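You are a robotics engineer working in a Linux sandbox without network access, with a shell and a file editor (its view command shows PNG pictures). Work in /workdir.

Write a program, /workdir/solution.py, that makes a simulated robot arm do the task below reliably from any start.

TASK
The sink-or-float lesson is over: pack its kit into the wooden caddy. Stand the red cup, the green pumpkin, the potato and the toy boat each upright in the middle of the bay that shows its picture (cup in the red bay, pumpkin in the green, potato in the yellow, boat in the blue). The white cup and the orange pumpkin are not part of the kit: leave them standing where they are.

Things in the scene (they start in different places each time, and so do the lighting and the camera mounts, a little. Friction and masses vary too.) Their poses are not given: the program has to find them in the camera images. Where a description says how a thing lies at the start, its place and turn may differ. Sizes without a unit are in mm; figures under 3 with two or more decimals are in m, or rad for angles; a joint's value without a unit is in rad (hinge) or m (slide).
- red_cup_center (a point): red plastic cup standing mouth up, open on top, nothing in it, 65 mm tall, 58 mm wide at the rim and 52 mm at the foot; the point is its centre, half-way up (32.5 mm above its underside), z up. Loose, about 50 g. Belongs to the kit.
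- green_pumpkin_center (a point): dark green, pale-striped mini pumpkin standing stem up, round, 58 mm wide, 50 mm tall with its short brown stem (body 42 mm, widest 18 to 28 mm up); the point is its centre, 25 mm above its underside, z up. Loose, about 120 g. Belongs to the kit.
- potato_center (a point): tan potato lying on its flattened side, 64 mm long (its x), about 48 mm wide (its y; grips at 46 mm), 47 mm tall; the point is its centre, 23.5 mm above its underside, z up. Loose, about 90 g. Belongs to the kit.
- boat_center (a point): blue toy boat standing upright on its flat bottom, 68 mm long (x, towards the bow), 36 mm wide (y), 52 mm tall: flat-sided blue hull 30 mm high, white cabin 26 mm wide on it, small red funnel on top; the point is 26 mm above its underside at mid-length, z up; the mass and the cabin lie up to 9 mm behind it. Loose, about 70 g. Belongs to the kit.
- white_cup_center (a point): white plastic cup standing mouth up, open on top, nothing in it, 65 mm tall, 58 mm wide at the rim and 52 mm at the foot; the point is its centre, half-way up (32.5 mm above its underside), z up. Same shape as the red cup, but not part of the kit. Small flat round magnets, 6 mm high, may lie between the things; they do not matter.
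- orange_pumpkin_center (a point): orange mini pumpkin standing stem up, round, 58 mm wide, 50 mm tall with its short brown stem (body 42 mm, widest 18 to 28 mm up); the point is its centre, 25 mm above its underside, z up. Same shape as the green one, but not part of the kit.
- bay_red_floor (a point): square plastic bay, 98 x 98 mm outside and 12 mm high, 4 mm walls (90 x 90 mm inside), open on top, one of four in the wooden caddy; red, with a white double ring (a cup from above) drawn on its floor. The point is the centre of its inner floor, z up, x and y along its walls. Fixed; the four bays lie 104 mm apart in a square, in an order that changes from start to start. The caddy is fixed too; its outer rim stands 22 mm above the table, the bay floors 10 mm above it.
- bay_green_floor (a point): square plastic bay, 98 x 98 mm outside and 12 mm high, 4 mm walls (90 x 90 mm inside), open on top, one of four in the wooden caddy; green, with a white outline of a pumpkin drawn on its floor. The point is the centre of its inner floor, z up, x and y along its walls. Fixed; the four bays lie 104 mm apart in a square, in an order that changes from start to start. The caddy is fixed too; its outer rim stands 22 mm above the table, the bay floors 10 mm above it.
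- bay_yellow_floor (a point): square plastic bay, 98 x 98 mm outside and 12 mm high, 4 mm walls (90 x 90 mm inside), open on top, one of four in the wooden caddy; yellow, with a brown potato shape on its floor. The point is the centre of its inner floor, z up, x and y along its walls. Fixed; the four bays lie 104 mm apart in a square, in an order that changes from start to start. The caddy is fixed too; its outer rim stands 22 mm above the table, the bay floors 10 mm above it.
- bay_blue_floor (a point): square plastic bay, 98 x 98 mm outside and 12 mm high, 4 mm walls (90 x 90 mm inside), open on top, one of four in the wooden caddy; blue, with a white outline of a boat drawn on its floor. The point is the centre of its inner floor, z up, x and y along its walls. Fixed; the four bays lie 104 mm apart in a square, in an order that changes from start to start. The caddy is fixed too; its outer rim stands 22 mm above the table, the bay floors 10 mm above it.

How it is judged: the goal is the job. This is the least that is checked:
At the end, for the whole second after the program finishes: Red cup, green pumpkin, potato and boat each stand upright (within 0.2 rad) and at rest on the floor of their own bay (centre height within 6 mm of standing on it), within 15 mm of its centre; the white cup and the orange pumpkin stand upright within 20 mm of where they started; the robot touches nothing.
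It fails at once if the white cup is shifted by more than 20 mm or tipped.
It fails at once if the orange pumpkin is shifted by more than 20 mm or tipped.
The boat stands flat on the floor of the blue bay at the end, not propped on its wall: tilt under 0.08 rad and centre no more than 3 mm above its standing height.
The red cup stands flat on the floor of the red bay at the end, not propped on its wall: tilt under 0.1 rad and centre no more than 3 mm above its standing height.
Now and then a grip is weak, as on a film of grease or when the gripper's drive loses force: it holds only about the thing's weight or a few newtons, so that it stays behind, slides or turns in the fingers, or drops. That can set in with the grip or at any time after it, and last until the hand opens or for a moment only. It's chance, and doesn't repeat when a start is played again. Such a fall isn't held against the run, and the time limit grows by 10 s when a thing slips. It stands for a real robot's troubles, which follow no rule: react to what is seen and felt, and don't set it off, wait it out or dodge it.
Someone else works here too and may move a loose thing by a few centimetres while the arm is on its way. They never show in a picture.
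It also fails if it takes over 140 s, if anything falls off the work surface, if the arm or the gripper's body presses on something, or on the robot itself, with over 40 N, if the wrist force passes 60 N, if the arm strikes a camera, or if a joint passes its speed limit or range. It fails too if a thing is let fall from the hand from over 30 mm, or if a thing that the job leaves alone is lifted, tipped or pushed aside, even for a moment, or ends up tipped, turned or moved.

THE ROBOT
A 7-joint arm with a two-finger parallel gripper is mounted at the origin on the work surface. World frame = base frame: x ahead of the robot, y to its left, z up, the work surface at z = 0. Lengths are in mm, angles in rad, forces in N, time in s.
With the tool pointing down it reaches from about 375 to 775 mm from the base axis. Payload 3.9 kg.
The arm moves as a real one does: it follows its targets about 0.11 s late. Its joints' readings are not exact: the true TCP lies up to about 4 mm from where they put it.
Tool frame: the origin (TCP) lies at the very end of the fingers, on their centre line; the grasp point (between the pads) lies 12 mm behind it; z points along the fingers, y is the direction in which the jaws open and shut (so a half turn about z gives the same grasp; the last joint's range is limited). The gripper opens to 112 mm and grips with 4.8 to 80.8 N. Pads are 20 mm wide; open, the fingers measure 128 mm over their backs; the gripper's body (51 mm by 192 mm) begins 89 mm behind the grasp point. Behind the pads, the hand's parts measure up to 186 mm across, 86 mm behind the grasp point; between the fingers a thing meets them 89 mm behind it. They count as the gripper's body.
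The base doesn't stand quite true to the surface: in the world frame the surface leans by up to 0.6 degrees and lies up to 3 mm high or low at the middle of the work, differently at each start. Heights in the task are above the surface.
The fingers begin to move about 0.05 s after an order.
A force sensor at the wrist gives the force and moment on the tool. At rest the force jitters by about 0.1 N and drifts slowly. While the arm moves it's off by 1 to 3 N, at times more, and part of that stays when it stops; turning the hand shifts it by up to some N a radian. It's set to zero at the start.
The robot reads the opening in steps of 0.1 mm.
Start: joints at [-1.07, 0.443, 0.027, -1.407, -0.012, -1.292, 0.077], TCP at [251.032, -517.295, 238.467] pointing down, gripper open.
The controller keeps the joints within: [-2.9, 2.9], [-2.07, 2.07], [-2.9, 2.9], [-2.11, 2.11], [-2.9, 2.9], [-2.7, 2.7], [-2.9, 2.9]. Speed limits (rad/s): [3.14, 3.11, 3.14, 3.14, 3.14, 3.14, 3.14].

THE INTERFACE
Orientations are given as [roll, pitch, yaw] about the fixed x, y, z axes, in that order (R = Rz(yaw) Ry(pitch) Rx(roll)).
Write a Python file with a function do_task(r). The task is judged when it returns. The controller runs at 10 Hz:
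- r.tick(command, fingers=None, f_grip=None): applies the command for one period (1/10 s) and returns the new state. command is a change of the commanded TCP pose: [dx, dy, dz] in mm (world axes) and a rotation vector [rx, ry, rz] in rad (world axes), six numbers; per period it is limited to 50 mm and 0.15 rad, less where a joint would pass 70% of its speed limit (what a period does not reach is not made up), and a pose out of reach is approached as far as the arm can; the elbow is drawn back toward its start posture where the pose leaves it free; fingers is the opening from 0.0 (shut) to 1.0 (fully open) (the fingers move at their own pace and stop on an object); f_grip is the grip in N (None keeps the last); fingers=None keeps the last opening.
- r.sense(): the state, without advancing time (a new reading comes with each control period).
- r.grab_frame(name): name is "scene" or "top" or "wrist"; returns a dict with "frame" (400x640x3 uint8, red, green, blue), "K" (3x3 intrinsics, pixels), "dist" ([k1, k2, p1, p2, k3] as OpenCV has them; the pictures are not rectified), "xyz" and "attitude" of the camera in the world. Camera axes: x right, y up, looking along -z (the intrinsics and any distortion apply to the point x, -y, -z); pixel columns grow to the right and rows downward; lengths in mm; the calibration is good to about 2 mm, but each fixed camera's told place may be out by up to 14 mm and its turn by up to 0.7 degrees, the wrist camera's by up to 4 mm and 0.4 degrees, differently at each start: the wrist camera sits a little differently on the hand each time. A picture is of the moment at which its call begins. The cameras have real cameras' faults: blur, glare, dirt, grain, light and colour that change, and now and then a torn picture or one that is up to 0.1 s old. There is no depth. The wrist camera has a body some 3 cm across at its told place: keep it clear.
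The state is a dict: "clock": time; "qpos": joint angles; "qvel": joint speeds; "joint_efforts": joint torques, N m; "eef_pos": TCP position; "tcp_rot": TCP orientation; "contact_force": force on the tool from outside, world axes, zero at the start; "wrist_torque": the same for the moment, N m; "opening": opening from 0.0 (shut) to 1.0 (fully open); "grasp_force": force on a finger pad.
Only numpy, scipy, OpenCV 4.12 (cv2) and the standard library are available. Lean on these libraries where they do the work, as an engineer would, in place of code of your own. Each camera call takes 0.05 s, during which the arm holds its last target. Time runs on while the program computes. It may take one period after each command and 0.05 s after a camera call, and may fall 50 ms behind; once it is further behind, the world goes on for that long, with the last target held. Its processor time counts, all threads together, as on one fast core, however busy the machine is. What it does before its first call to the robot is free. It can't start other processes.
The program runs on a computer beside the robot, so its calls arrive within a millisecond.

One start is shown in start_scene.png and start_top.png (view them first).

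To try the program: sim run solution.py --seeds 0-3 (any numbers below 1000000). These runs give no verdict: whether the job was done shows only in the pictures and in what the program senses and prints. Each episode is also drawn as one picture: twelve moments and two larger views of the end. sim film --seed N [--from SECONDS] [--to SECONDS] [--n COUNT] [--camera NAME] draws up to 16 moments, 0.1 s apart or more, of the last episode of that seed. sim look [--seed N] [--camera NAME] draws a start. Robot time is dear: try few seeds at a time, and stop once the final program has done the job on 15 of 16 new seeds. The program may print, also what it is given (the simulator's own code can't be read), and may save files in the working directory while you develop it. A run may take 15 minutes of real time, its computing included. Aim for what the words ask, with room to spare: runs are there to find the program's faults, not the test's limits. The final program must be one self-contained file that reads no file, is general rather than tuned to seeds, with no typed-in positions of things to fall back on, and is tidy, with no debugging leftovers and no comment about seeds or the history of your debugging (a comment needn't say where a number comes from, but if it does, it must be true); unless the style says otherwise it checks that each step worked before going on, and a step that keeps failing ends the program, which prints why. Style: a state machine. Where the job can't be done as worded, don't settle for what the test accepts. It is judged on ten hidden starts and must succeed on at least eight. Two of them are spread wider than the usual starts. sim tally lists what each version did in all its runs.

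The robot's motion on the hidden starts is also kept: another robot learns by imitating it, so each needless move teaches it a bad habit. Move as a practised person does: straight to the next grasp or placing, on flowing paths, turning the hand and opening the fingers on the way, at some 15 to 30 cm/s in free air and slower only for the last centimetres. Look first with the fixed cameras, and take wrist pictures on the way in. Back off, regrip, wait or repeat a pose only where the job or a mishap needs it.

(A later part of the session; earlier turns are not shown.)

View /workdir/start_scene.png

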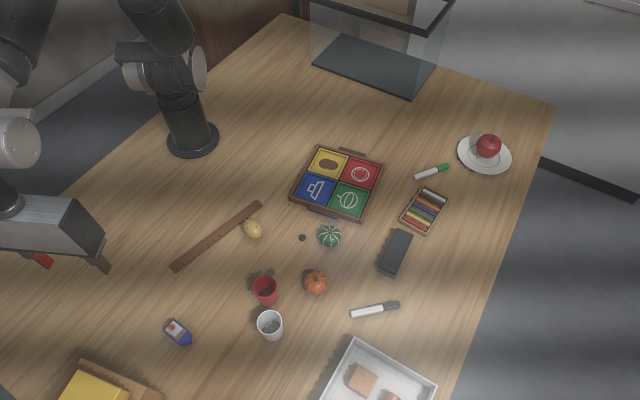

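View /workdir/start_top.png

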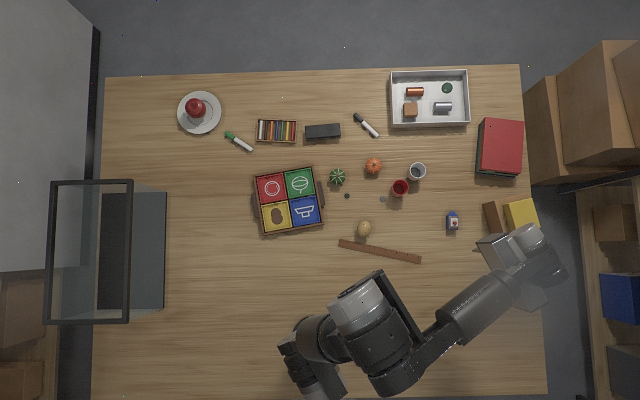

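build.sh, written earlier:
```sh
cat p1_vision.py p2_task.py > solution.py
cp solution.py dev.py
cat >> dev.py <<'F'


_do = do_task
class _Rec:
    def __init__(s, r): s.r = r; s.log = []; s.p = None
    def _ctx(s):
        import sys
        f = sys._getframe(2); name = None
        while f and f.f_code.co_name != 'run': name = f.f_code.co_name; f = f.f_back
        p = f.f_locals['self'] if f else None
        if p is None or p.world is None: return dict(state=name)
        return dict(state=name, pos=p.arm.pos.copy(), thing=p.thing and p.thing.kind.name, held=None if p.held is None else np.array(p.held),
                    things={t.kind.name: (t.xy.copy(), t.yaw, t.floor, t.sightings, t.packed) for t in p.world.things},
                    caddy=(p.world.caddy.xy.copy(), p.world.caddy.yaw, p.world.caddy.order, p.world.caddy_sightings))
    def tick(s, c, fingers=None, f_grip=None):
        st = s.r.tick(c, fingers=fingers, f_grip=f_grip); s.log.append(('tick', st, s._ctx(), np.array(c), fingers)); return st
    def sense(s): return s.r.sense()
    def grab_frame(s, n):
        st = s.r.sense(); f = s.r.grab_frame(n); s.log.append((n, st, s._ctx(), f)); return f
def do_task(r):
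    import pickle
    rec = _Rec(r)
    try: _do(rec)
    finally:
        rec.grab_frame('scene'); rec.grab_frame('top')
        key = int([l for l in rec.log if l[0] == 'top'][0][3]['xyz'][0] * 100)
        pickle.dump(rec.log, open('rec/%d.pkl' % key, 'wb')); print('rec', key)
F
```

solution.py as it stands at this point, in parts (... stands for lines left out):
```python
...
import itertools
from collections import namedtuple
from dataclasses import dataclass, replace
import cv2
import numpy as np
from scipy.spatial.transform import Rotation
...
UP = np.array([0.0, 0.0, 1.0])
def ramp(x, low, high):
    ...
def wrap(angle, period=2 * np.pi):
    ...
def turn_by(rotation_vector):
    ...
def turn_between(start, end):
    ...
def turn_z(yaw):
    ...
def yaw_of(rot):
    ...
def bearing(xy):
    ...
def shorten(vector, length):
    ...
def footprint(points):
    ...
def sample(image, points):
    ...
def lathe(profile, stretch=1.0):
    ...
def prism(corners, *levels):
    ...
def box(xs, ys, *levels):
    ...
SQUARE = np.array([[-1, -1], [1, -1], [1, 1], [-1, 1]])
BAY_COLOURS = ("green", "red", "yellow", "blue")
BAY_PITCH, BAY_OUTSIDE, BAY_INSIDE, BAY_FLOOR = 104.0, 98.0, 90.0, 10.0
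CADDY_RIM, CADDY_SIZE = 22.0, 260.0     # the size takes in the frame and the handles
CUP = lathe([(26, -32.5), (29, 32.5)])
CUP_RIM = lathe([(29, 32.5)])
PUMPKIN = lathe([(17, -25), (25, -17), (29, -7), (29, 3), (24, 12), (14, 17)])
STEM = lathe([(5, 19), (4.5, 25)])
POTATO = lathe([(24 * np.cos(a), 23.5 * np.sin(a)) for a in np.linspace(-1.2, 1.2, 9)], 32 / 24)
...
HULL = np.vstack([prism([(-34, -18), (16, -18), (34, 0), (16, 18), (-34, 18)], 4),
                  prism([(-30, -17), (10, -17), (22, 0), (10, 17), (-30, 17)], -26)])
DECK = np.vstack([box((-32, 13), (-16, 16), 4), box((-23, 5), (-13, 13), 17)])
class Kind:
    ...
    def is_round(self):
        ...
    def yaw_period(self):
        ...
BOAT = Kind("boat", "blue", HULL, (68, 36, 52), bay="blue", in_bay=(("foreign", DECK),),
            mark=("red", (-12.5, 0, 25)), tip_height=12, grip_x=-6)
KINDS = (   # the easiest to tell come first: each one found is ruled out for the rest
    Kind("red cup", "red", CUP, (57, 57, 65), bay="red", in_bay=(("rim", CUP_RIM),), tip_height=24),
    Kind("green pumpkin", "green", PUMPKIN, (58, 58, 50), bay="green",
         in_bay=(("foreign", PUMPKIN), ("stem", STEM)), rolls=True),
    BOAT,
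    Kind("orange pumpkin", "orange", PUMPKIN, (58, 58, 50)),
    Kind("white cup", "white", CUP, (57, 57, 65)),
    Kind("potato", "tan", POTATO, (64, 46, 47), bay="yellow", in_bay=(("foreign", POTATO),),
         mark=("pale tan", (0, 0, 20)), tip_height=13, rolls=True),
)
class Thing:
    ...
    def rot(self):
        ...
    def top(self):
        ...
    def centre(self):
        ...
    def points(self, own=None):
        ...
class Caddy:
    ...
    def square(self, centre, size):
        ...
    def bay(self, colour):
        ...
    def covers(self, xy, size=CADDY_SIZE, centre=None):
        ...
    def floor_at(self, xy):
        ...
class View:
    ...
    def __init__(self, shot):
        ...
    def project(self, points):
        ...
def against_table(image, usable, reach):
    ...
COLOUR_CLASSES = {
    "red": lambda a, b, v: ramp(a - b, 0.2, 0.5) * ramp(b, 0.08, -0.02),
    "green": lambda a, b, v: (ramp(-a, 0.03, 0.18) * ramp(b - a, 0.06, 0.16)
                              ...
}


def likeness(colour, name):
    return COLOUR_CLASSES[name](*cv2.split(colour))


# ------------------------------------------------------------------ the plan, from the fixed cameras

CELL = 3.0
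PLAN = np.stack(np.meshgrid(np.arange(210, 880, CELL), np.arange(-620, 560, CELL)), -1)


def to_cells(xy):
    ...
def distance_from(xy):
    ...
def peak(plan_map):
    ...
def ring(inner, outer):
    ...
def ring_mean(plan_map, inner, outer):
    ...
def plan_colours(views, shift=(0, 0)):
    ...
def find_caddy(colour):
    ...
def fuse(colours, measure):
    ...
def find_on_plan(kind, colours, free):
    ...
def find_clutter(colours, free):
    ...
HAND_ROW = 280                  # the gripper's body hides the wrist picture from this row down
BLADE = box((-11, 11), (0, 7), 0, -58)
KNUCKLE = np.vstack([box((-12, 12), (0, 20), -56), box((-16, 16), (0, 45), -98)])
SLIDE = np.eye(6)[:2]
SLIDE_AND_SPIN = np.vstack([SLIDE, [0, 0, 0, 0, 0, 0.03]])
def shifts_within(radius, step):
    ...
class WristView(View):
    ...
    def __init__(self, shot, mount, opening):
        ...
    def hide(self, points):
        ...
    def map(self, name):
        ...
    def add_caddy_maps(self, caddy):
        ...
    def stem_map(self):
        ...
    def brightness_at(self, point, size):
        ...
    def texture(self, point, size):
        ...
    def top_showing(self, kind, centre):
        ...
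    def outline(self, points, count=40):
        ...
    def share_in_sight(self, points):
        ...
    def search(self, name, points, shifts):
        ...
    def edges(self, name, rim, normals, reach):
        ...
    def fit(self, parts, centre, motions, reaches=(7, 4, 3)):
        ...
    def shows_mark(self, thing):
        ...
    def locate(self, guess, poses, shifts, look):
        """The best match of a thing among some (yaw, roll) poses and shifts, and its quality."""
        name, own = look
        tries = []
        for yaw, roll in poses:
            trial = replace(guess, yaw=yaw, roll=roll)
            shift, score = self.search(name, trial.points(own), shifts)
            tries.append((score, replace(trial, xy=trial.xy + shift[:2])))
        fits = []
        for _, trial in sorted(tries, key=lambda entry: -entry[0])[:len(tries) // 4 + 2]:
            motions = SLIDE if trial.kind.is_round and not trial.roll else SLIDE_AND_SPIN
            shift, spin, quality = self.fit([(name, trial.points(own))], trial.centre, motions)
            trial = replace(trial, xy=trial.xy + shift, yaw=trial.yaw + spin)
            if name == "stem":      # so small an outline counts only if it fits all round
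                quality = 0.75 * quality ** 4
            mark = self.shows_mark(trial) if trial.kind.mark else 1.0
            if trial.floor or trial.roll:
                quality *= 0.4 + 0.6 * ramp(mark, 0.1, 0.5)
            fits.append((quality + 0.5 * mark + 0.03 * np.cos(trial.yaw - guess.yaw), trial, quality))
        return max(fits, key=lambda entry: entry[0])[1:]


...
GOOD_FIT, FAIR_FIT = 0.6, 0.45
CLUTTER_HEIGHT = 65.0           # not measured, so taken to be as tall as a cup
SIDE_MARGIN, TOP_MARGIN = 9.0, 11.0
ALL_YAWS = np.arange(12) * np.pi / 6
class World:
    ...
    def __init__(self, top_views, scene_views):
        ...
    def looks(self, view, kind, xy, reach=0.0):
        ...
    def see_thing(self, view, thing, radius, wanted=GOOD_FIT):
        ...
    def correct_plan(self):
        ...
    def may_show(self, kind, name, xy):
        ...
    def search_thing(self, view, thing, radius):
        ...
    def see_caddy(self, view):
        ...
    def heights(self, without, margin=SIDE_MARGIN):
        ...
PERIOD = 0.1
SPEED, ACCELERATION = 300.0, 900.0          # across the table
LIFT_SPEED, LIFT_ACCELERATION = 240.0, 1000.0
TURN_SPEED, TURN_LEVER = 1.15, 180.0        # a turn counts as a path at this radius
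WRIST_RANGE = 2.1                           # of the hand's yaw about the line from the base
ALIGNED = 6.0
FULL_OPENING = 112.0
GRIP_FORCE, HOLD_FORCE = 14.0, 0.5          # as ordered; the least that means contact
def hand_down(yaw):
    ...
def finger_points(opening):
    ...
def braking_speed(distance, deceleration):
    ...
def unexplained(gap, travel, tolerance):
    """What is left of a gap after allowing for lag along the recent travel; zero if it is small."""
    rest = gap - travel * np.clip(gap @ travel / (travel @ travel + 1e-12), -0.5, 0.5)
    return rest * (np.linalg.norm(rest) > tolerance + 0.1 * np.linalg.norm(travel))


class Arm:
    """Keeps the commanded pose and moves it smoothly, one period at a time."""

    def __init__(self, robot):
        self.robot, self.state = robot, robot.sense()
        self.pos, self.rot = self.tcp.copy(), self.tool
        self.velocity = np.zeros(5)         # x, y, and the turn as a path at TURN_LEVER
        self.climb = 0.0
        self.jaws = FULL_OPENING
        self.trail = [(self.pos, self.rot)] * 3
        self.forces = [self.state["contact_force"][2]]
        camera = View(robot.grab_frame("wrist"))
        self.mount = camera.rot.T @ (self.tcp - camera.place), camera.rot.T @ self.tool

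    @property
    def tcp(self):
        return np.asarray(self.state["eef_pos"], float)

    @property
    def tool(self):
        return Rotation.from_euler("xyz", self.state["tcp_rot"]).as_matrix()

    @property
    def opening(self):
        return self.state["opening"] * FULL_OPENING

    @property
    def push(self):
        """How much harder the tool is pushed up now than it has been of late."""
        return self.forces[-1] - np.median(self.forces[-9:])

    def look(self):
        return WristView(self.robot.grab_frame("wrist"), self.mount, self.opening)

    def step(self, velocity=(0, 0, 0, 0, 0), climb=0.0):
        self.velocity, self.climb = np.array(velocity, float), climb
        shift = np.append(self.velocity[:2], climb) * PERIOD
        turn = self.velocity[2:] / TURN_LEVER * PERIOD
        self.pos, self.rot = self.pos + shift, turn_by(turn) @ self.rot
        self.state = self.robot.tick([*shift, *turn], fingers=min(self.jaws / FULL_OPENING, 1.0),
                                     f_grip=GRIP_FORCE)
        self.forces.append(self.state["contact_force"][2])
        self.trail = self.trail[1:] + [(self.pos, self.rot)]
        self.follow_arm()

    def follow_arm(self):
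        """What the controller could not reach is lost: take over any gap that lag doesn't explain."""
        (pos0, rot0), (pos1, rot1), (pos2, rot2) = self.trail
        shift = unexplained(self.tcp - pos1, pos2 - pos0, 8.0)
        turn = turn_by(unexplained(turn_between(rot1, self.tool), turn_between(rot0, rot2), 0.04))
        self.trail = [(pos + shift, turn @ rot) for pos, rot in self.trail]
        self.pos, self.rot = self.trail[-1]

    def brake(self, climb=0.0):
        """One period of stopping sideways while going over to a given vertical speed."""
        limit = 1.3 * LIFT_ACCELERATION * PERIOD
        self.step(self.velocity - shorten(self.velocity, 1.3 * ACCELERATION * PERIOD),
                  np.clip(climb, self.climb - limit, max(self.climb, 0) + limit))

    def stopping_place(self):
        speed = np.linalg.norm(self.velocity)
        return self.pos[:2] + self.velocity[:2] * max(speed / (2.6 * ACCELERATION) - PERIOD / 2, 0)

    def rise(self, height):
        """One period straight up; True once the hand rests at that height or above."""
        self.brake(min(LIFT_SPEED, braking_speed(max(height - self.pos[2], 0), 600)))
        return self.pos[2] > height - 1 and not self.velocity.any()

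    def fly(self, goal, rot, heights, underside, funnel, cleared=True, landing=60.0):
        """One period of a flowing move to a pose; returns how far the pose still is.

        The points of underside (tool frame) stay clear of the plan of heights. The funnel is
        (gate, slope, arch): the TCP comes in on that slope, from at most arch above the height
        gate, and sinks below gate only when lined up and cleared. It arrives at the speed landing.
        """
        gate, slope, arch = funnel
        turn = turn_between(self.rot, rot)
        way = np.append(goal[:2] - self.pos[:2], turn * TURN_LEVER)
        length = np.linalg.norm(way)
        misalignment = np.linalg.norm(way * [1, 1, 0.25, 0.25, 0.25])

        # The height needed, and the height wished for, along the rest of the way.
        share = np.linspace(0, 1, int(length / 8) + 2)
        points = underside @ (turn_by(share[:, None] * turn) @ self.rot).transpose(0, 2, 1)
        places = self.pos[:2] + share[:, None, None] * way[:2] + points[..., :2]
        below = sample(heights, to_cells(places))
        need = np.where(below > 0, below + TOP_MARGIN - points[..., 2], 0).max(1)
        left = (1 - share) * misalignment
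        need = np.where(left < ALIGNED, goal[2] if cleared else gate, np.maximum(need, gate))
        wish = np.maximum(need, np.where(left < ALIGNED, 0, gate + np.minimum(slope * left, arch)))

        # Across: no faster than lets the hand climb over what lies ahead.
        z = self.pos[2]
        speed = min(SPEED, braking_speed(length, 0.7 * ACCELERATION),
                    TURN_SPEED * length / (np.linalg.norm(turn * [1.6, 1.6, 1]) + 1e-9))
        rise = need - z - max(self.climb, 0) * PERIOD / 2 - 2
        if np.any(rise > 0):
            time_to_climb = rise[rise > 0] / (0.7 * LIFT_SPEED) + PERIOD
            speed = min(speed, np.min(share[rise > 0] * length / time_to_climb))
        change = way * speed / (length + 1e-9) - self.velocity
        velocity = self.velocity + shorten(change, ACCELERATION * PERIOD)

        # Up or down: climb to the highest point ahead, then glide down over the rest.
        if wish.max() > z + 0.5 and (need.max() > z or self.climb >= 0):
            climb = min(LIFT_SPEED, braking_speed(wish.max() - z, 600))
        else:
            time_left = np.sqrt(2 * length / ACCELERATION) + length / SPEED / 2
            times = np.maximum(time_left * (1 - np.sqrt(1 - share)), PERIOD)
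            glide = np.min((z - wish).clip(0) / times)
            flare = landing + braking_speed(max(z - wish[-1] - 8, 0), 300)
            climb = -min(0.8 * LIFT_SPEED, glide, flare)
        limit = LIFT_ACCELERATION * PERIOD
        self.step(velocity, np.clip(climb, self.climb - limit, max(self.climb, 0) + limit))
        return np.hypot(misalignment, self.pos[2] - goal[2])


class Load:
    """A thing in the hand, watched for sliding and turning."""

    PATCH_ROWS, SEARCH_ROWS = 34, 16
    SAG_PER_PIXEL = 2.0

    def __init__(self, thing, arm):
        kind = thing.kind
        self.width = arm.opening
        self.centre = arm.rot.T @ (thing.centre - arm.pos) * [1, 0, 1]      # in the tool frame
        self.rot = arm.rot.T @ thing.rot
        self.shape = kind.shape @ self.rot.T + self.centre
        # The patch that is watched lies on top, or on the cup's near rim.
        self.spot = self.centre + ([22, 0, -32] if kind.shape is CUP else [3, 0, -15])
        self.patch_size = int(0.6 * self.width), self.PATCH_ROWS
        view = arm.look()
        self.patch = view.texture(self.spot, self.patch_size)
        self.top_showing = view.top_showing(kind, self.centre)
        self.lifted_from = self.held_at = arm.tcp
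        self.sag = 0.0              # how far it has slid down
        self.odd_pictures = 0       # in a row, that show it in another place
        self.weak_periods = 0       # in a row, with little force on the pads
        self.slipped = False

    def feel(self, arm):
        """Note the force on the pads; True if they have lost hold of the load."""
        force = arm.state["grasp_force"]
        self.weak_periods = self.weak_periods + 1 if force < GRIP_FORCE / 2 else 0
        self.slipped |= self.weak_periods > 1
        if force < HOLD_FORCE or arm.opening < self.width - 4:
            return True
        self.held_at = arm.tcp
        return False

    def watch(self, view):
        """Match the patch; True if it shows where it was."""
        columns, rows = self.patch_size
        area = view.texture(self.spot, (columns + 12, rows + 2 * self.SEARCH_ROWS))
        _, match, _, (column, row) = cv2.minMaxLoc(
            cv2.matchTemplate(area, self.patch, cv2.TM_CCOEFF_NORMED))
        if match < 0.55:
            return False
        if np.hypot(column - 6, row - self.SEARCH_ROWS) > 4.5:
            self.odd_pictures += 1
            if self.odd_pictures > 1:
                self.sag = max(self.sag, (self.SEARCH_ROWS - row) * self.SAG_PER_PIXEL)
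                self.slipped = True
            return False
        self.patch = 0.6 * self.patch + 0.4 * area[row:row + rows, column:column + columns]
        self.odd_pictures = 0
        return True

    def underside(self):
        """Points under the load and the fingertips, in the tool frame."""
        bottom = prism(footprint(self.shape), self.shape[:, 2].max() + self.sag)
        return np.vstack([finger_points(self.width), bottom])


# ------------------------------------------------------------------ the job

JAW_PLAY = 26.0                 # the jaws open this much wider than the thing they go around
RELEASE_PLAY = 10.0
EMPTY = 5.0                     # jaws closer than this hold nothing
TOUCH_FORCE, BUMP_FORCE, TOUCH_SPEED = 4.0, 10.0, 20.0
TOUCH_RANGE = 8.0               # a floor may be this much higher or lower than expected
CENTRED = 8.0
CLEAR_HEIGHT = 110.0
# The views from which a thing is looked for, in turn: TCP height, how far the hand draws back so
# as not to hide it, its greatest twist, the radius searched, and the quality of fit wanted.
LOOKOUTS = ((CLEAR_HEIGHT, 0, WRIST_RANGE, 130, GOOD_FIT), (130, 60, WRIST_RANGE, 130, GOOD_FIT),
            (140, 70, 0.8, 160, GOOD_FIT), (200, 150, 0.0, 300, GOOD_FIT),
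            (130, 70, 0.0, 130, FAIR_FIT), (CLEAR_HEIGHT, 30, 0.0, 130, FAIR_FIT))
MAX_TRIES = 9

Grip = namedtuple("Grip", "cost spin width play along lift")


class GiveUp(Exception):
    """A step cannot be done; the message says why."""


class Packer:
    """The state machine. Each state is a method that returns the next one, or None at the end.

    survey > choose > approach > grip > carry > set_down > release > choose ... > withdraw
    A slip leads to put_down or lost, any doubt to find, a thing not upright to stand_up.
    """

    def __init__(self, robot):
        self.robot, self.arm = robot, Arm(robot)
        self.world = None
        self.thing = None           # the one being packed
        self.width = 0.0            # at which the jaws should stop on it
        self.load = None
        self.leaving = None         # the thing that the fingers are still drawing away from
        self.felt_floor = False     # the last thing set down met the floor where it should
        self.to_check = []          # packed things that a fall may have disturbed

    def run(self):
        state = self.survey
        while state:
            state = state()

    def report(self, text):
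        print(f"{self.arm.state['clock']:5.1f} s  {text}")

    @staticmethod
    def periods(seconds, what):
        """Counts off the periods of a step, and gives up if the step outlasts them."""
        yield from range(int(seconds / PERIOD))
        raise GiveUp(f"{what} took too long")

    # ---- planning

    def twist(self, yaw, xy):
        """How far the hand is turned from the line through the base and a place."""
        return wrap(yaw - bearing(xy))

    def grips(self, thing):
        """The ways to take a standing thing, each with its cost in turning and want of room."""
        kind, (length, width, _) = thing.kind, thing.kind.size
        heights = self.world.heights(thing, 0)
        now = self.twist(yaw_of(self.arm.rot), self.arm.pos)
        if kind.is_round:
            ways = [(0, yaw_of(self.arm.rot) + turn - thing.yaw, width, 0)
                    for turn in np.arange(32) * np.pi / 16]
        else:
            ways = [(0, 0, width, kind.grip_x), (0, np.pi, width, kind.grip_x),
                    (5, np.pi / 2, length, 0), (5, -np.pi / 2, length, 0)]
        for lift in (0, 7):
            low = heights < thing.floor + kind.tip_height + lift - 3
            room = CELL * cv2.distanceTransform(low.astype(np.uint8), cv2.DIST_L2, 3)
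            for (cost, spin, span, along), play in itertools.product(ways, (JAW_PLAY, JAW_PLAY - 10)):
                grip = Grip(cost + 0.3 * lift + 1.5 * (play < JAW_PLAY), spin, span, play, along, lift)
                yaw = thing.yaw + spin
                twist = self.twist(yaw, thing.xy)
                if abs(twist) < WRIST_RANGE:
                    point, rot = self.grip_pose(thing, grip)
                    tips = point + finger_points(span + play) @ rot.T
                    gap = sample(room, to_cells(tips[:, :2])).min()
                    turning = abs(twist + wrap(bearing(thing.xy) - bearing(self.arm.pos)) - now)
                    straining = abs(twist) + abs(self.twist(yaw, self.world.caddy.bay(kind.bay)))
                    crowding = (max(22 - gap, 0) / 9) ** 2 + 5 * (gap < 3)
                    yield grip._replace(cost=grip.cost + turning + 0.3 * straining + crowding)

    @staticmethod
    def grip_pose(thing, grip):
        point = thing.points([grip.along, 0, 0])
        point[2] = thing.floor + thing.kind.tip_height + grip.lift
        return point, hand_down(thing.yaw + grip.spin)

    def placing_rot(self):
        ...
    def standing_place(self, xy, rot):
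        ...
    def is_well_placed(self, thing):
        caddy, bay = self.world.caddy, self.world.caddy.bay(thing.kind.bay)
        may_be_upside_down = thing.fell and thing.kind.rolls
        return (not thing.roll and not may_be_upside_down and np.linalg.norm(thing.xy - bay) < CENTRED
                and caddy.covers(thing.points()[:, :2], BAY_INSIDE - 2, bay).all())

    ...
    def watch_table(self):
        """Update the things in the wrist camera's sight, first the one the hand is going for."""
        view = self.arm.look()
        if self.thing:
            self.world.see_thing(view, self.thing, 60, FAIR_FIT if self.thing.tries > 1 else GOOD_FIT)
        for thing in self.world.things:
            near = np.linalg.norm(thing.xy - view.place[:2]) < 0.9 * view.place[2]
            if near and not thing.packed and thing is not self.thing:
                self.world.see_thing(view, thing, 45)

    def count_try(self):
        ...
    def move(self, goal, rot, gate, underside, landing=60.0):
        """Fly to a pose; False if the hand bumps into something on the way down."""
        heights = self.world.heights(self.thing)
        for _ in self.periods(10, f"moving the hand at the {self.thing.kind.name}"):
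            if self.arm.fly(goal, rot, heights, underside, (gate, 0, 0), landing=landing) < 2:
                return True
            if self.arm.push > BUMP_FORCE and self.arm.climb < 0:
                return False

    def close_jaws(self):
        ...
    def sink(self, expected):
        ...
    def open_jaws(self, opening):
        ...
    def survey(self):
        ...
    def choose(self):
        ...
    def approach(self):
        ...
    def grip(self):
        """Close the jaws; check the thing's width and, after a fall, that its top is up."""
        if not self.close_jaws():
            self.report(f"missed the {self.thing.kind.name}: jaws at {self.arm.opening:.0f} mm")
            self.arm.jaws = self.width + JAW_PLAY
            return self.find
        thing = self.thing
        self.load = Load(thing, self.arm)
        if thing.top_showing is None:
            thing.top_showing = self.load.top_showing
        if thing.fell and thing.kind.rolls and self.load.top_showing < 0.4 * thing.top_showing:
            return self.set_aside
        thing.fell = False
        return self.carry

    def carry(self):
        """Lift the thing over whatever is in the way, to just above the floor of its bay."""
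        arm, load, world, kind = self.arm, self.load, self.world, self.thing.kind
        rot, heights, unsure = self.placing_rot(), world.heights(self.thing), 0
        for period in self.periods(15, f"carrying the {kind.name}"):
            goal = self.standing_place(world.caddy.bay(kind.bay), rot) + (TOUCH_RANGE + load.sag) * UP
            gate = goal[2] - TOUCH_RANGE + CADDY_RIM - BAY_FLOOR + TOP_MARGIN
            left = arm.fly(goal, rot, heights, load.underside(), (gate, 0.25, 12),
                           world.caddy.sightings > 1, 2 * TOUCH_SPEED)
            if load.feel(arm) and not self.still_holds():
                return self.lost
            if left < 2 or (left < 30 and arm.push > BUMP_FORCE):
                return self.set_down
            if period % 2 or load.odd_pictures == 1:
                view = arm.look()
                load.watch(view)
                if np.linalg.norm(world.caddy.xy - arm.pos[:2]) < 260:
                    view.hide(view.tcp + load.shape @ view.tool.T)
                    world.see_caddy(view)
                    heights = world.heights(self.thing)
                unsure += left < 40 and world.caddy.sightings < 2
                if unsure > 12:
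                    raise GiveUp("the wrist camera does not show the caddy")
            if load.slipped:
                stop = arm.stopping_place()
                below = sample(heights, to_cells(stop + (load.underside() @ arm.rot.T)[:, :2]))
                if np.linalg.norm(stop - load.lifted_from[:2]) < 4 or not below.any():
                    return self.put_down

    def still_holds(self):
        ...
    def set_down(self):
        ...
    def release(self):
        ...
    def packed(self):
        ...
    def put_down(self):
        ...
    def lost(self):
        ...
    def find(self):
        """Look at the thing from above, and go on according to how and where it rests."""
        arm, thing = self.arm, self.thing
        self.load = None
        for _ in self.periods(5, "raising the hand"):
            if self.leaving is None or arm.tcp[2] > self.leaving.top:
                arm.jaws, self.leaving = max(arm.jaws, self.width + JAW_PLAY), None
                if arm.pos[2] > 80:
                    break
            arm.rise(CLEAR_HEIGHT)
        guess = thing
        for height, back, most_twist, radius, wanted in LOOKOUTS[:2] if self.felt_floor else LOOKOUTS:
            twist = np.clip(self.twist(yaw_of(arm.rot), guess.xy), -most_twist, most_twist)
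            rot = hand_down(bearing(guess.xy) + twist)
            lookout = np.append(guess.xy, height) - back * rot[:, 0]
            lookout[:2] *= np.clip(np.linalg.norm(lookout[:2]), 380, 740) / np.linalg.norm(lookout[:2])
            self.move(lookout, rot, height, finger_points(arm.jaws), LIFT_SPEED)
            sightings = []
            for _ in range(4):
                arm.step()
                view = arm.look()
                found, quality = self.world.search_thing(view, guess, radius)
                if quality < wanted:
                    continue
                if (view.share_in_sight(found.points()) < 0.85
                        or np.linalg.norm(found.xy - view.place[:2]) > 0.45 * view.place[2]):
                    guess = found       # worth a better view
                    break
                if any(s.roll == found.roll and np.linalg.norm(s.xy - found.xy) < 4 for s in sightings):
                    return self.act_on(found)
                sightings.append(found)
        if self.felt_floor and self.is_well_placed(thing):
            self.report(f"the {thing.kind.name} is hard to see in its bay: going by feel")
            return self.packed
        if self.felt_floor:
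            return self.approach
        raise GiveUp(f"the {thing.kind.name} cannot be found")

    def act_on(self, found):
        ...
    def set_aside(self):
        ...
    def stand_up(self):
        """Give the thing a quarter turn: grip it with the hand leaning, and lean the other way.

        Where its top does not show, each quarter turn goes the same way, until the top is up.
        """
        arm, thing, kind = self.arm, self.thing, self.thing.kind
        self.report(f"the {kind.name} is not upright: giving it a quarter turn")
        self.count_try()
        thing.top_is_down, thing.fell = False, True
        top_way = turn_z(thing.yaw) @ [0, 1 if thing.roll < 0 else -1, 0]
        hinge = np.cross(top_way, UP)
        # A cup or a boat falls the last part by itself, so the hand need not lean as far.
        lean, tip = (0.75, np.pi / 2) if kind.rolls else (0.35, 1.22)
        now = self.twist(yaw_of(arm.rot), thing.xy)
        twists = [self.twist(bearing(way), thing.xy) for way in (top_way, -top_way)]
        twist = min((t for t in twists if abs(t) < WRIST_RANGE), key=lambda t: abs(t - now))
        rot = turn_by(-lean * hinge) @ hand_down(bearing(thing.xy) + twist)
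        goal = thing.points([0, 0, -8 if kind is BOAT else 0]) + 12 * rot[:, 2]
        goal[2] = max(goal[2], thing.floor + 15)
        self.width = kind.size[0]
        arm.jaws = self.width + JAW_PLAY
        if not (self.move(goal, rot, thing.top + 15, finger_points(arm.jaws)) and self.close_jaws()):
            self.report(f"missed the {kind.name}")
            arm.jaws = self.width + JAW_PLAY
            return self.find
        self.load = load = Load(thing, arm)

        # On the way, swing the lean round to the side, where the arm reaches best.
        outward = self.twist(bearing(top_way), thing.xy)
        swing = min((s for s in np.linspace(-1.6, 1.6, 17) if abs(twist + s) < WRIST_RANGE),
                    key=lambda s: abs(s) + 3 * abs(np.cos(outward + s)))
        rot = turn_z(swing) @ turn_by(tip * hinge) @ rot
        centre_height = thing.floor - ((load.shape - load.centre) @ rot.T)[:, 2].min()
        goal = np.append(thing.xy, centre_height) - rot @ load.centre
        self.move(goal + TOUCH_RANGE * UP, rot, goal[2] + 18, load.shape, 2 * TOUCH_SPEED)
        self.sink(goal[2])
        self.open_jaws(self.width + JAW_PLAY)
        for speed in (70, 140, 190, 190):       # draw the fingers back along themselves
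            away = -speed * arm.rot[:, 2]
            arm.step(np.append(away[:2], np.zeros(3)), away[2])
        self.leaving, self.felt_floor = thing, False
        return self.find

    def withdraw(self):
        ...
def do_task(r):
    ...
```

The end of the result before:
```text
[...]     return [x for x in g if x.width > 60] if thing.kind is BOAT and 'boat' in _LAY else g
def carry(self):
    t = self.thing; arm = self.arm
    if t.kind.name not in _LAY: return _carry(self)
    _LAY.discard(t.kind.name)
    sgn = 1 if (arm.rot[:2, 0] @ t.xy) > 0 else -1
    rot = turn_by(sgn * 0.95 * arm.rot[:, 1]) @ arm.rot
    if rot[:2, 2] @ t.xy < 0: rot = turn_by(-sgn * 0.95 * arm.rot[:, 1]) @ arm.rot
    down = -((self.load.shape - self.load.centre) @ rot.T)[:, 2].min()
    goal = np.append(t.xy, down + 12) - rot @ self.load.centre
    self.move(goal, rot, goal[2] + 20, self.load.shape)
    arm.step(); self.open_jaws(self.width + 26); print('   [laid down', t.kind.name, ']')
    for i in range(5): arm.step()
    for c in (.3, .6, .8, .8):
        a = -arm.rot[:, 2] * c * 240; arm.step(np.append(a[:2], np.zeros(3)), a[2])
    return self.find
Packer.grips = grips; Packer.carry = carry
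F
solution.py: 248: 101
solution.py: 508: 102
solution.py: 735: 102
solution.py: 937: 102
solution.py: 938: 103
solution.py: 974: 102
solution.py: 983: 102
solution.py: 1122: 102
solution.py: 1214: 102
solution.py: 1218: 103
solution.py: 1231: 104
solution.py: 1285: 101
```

```bash
cd /workdir && cp solution.py sol_bak.py && python3 - <<'E'
s=open('solution.py').read()
def rep(a,b,n=1):
    global s
    assert s.count(a)>=1,a
    if n==1: assert s.count(a)==1,a
    s=s.replace(a,b)
rep("# ------------------------------------------------------------------ the plan, from the fixed cameras","# ------------------------------------------------------------------ the fixed cameras' plan")
rep("""            fits.append((quality + 0.5 * mark + 0.03 * np.cos(trial.yaw - guess.yaw), trial, quality))
""","""            merit = quality + 0.5 * mark + 0.03 * np.cos(trial.yaw - guess.yaw)
            fits.append((merit, trial, quality))
""")
rep('''"""What the controller could not reach is lost: take over any gap that lag doesn't explain."""''','''"""What the controller did not reach is lost: take over any gap that is more than lag."""''')
rep("""            for (cost, spin, span, along), play in itertools.product(ways, (JAW_PLAY, JAW_PLAY - 10)):
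                grip = Grip(cost + 0.3 * lift + 1.5 * (play < JAW_PLAY), spin, span, play, along, lift)
                yaw = thing.yaw + spin
                twist = self.twist(yaw, thing.xy)
""","""            for (cost, spin, span, along), tight in itertools.product(ways, (False, True)):
                play, yaw = JAW_PLAY - 10 * tight, thing.yaw + spin
                grip = Grip(cost + 0.3 * lift + 1.5 * tight, spin, span, play, along, lift)
                twist = self.twist(yaw, thing.xy)
""")
rep("""        may_be_upside_down = thing.fell and thing.kind.rolls
        return (not thing.roll and not may_be_upside_down and np.linalg.norm(thing.xy - bay) < CENTRED
""","""        upright = not thing.roll and not (thing.fell and thing.kind.rolls)
        return (upright and np.linalg.norm(thing.xy - bay) < CENTRED
""")
rep("""            self.world.see_thing(view, self.thing, 60, FAIR_FIT if self.thing.tries > 1 else GOOD_FIT)
""","""            wanted = FAIR_FIT if self.thing.tries > 1 else GOOD_FIT
            self.world.see_thing(view, self.thing, 60, wanted)
""")
rep("""            goal = self.standing_place(world.caddy.bay(kind.bay), rot) + (TOUCH_RANGE + load.sag) * UP
            gate = goal[2] - TOUCH_RANGE + CADDY_RIM - BAY_FLOOR + TOP_MARGIN
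            left = arm.fly(goal, rot, heights, load.underside(), (gate, 0.25, 12),
""","""            goal = self.standing_place(world.caddy.bay(kind.bay), rot) + load.sag * UP
            gate = goal[2] + CADDY_RIM - BAY_FLOOR + TOP_MARGIN
            left = arm.fly(goal + TOUCH_RANGE * UP, rot, heights, load.underside(), (gate, 0.25, 12),
""")
rep("""            left = arm.fly(goal + TOUCH_RANGE * UP, rot, heights, load.underside(), (gate, 0.25, 12),
                           world.caddy.sightings > 1, 2 * TOUCH_SPEED)
""","""            left = arm.fly(goal + TOUCH_RANGE * UP, rot, heights, load.underside(),
                           (gate, 0.25, 12), world.caddy.sightings > 1, 2 * TOUCH_SPEED)
""")
rep("""        guess = thing
        for height, back, most_twist, radius, wanted in LOOKOUTS[:2] if self.felt_floor else LOOKOUTS:
""","""        guess, lookouts = thing, LOOKOUTS[:2] if self.felt_floor else LOOKOUTS
        for height, back, most_twist, radius, wanted in lookouts:
""")
rep("""            lookout[:2] *= np.clip(np.linalg.norm(lookout[:2]), 380, 740) / np.linalg.norm(lookout[:2])
""","""            reach = np.linalg.norm(lookout[:2])
            lookout[:2] *= np.clip(reach, 380, 740) / reach
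""")
rep("""                if any(s.roll == found.roll and np.linalg.norm(s.xy - found.xy) < 4 for s in sightings):
""","""                if any(s.roll == found.roll and np.linalg.norm(s.xy - found.xy) < 4
                       for s in sightings):
""")
rep("""        if not (self.move(goal, rot, thing.top + 15, finger_points(arm.jaws)) and self.close_jaws()):
""","""        arrived = self.move(goal, rot, thing.top + 15, finger_points(arm.jaws))
        if not (arrived and self.close_jaws()):
""")
rep("""    def twist(self, yaw, xy):""","""    @staticmethod
    def twist(yaw, xy):""")
rep('''        """Fly to a pose; False if the hand bumps into something on the way down."""
        heights = self.world.heights(self.thing)
        for _ in self.periods(10, f"moving the hand at the {self.thing.kind.name}"):
            if self.arm.fly(goal, rot, heights, underside, (gate, 0, 0), landing=landing) < 2:
                return True
            if self.arm.push > BUMP_FORCE and self.arm.climb < 0:
                return False
''','''        """Fly to a pose; False if it is out of reach or the hand bumps into something below."""
        heights = self.world.heights(self.thing)
        for _ in range(int(7 / PERIOD)):
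            if self.arm.fly(goal, rot, heights, underside, (gate, 0, 0), landing=landing) < 2:
                return True
            if self.arm.push > BUMP_FORCE and self.arm.climb < 0:
                break
        return False
''')
rep("""        self.load = Load(thing, self.arm)
        if thing.top_showing is None:
            thing.top_showing = self.load.top_showing
        if thing.fell and thing.kind.rolls and self.load.top_showing < 0.4 * thing.top_showing:
            return self.set_aside
""","""        self.load = load = Load(thing, self.arm)
        if thing.top_showing is None:
            thing.top_showing = load.top_showing
        top_hidden = load.top_showing < 0.4 * thing.top_showing
        across_stem = thing.kind.is_round and load.width < thing.kind.size[0] - 3
        if thing.fell and thing.kind.rolls and (top_hidden or across_stem):
            return self.set_aside
""")
open('solution.py','w').write(s)
E
awk 'length>100{print FILENAME": "FNR": "length}' solution.py; python3 -m pyflakes solution.py 2>&1 | head; bash build.sh; cat drop.txt; sim run solution.py --seeds 100-103
```

```text
{'potato':300,'green pumpkin':110}
seed 100: ran (28.52 s, 0.12 s of it while the program computed)
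  peaks (forces smoothed over 0.04 s; joint_speed as a share of its limit): {'wrist_N': 24.93, 'joint_speed': 0.26}
  printed:
      7.2 s  the green pumpkin stands in the green bay
     12.8 s  the red cup stands in the red bay
     19.3 s  the potato stands in the yellow bay
     26.6 s  the boat stands in the blue bay
     27.2 s  the kit is packed
seed 101: ran (31.62 s, 0.12 s of it while the program computed)
  peaks (forces smoothed over 0.04 s; joint_speed as a share of its limit): {'wrist_N': 28.82, 'joint_speed': 0.48}
  printed:
      7.7 s  the red cup stands in the red bay
     13.8 s  the green pumpkin stands in the green bay
     21.4 s  the boat stands in the blue bay
     29.7 s  the potato stands in the yellow bay
     30.3 s  the kit is packed
seed 102: ran (30.06 s, 0.11 s of it while the program computed)
  peaks (forces smoothed over 0.04 s; joint_speed as a share of its limit): {'wrist_N': 30.05, 'joint_speed': 0.39}; upsets: ['red_cup was moved 26 mm at 0.9 s']
  printed:
      6.6 s  the red cup stands in the red bay
     12.6 s  the potato stands in the yellow bay
     19.6 s  the green pumpkin stands in the green bay
     28.1 s  the boat stands in the blue bay
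     28.8 s  the kit is packed
seed 103: ran (26.91 s, 0.11 s of it while the program computed)
  peaks (forces smoothed over 0.04 s; joint_speed as a share of its limit): {'wrist_N': 28.22, 'joint_speed': 0.44}; upsets: ['red_cup was moved 18 mm at 3.5 s']
  printed:
      6.9 s  the potato stands in the yellow bay
     13.0 s  the red cup stands in the red bay
     19.4 s  the green pumpkin stands in the green bay
     25.0 s  the boat stands in the blue bay
     25.6 s  the kit is packed
seed 100 drawn, picture: /workdir/pics/film_47_100.png
seed 101 drawn, picture: /workdir/pics/film_47_101.png
seed 102 drawn, picture: /workdir/pics/film_47_102.png
seed 103 drawn, picture: /workdir/pics/film_47_103.png
4 run
```

View /workdir/pics/film_47_100.png

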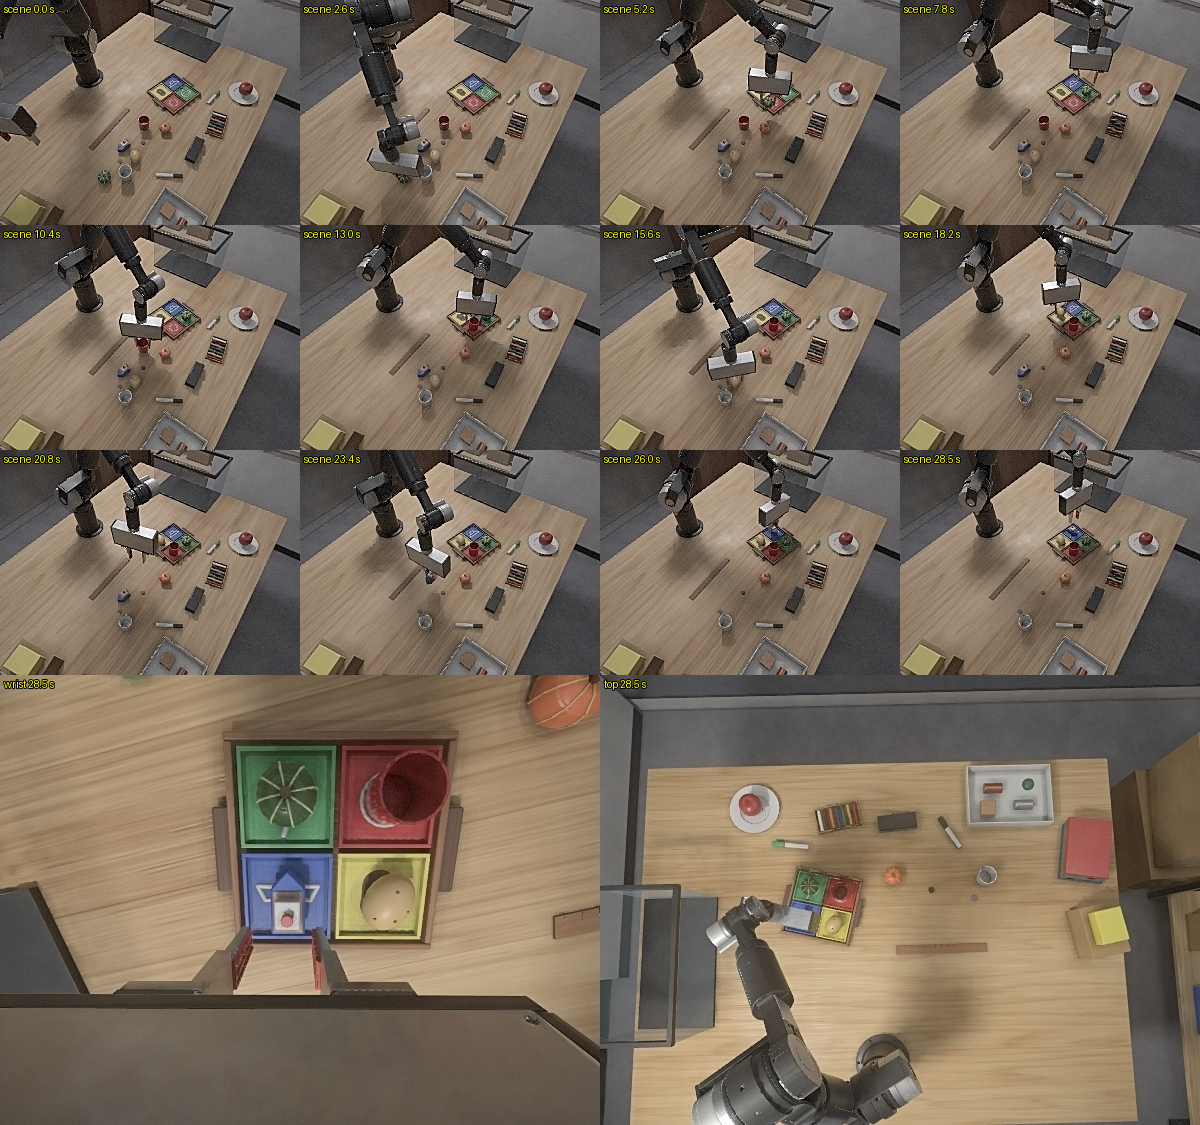

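```bash
cd /workdir && cat > ends.py <<'E'
import sys,glob,cv2,numpy as np
rows=[]
for s in sys.argv[1:]:
    f=sorted(glob.glob(f'pics/film_*_{s}.png'),key=lambda p:int(p.split('_')[1]))[-1]
    im=cv2.imread(f); r=np.hstack([im[675:1125],np.vstack([im[:225,:300],im[450:675,900:]])])
    cv2.putText(r,s,(10,50),0,1,(0,255,255),2); rows.append(r[:450])
cv2.imwrite('m.png',np.vstack(rows))
E
python3 ends.py 101 102 103
```

View /workdir/m.png

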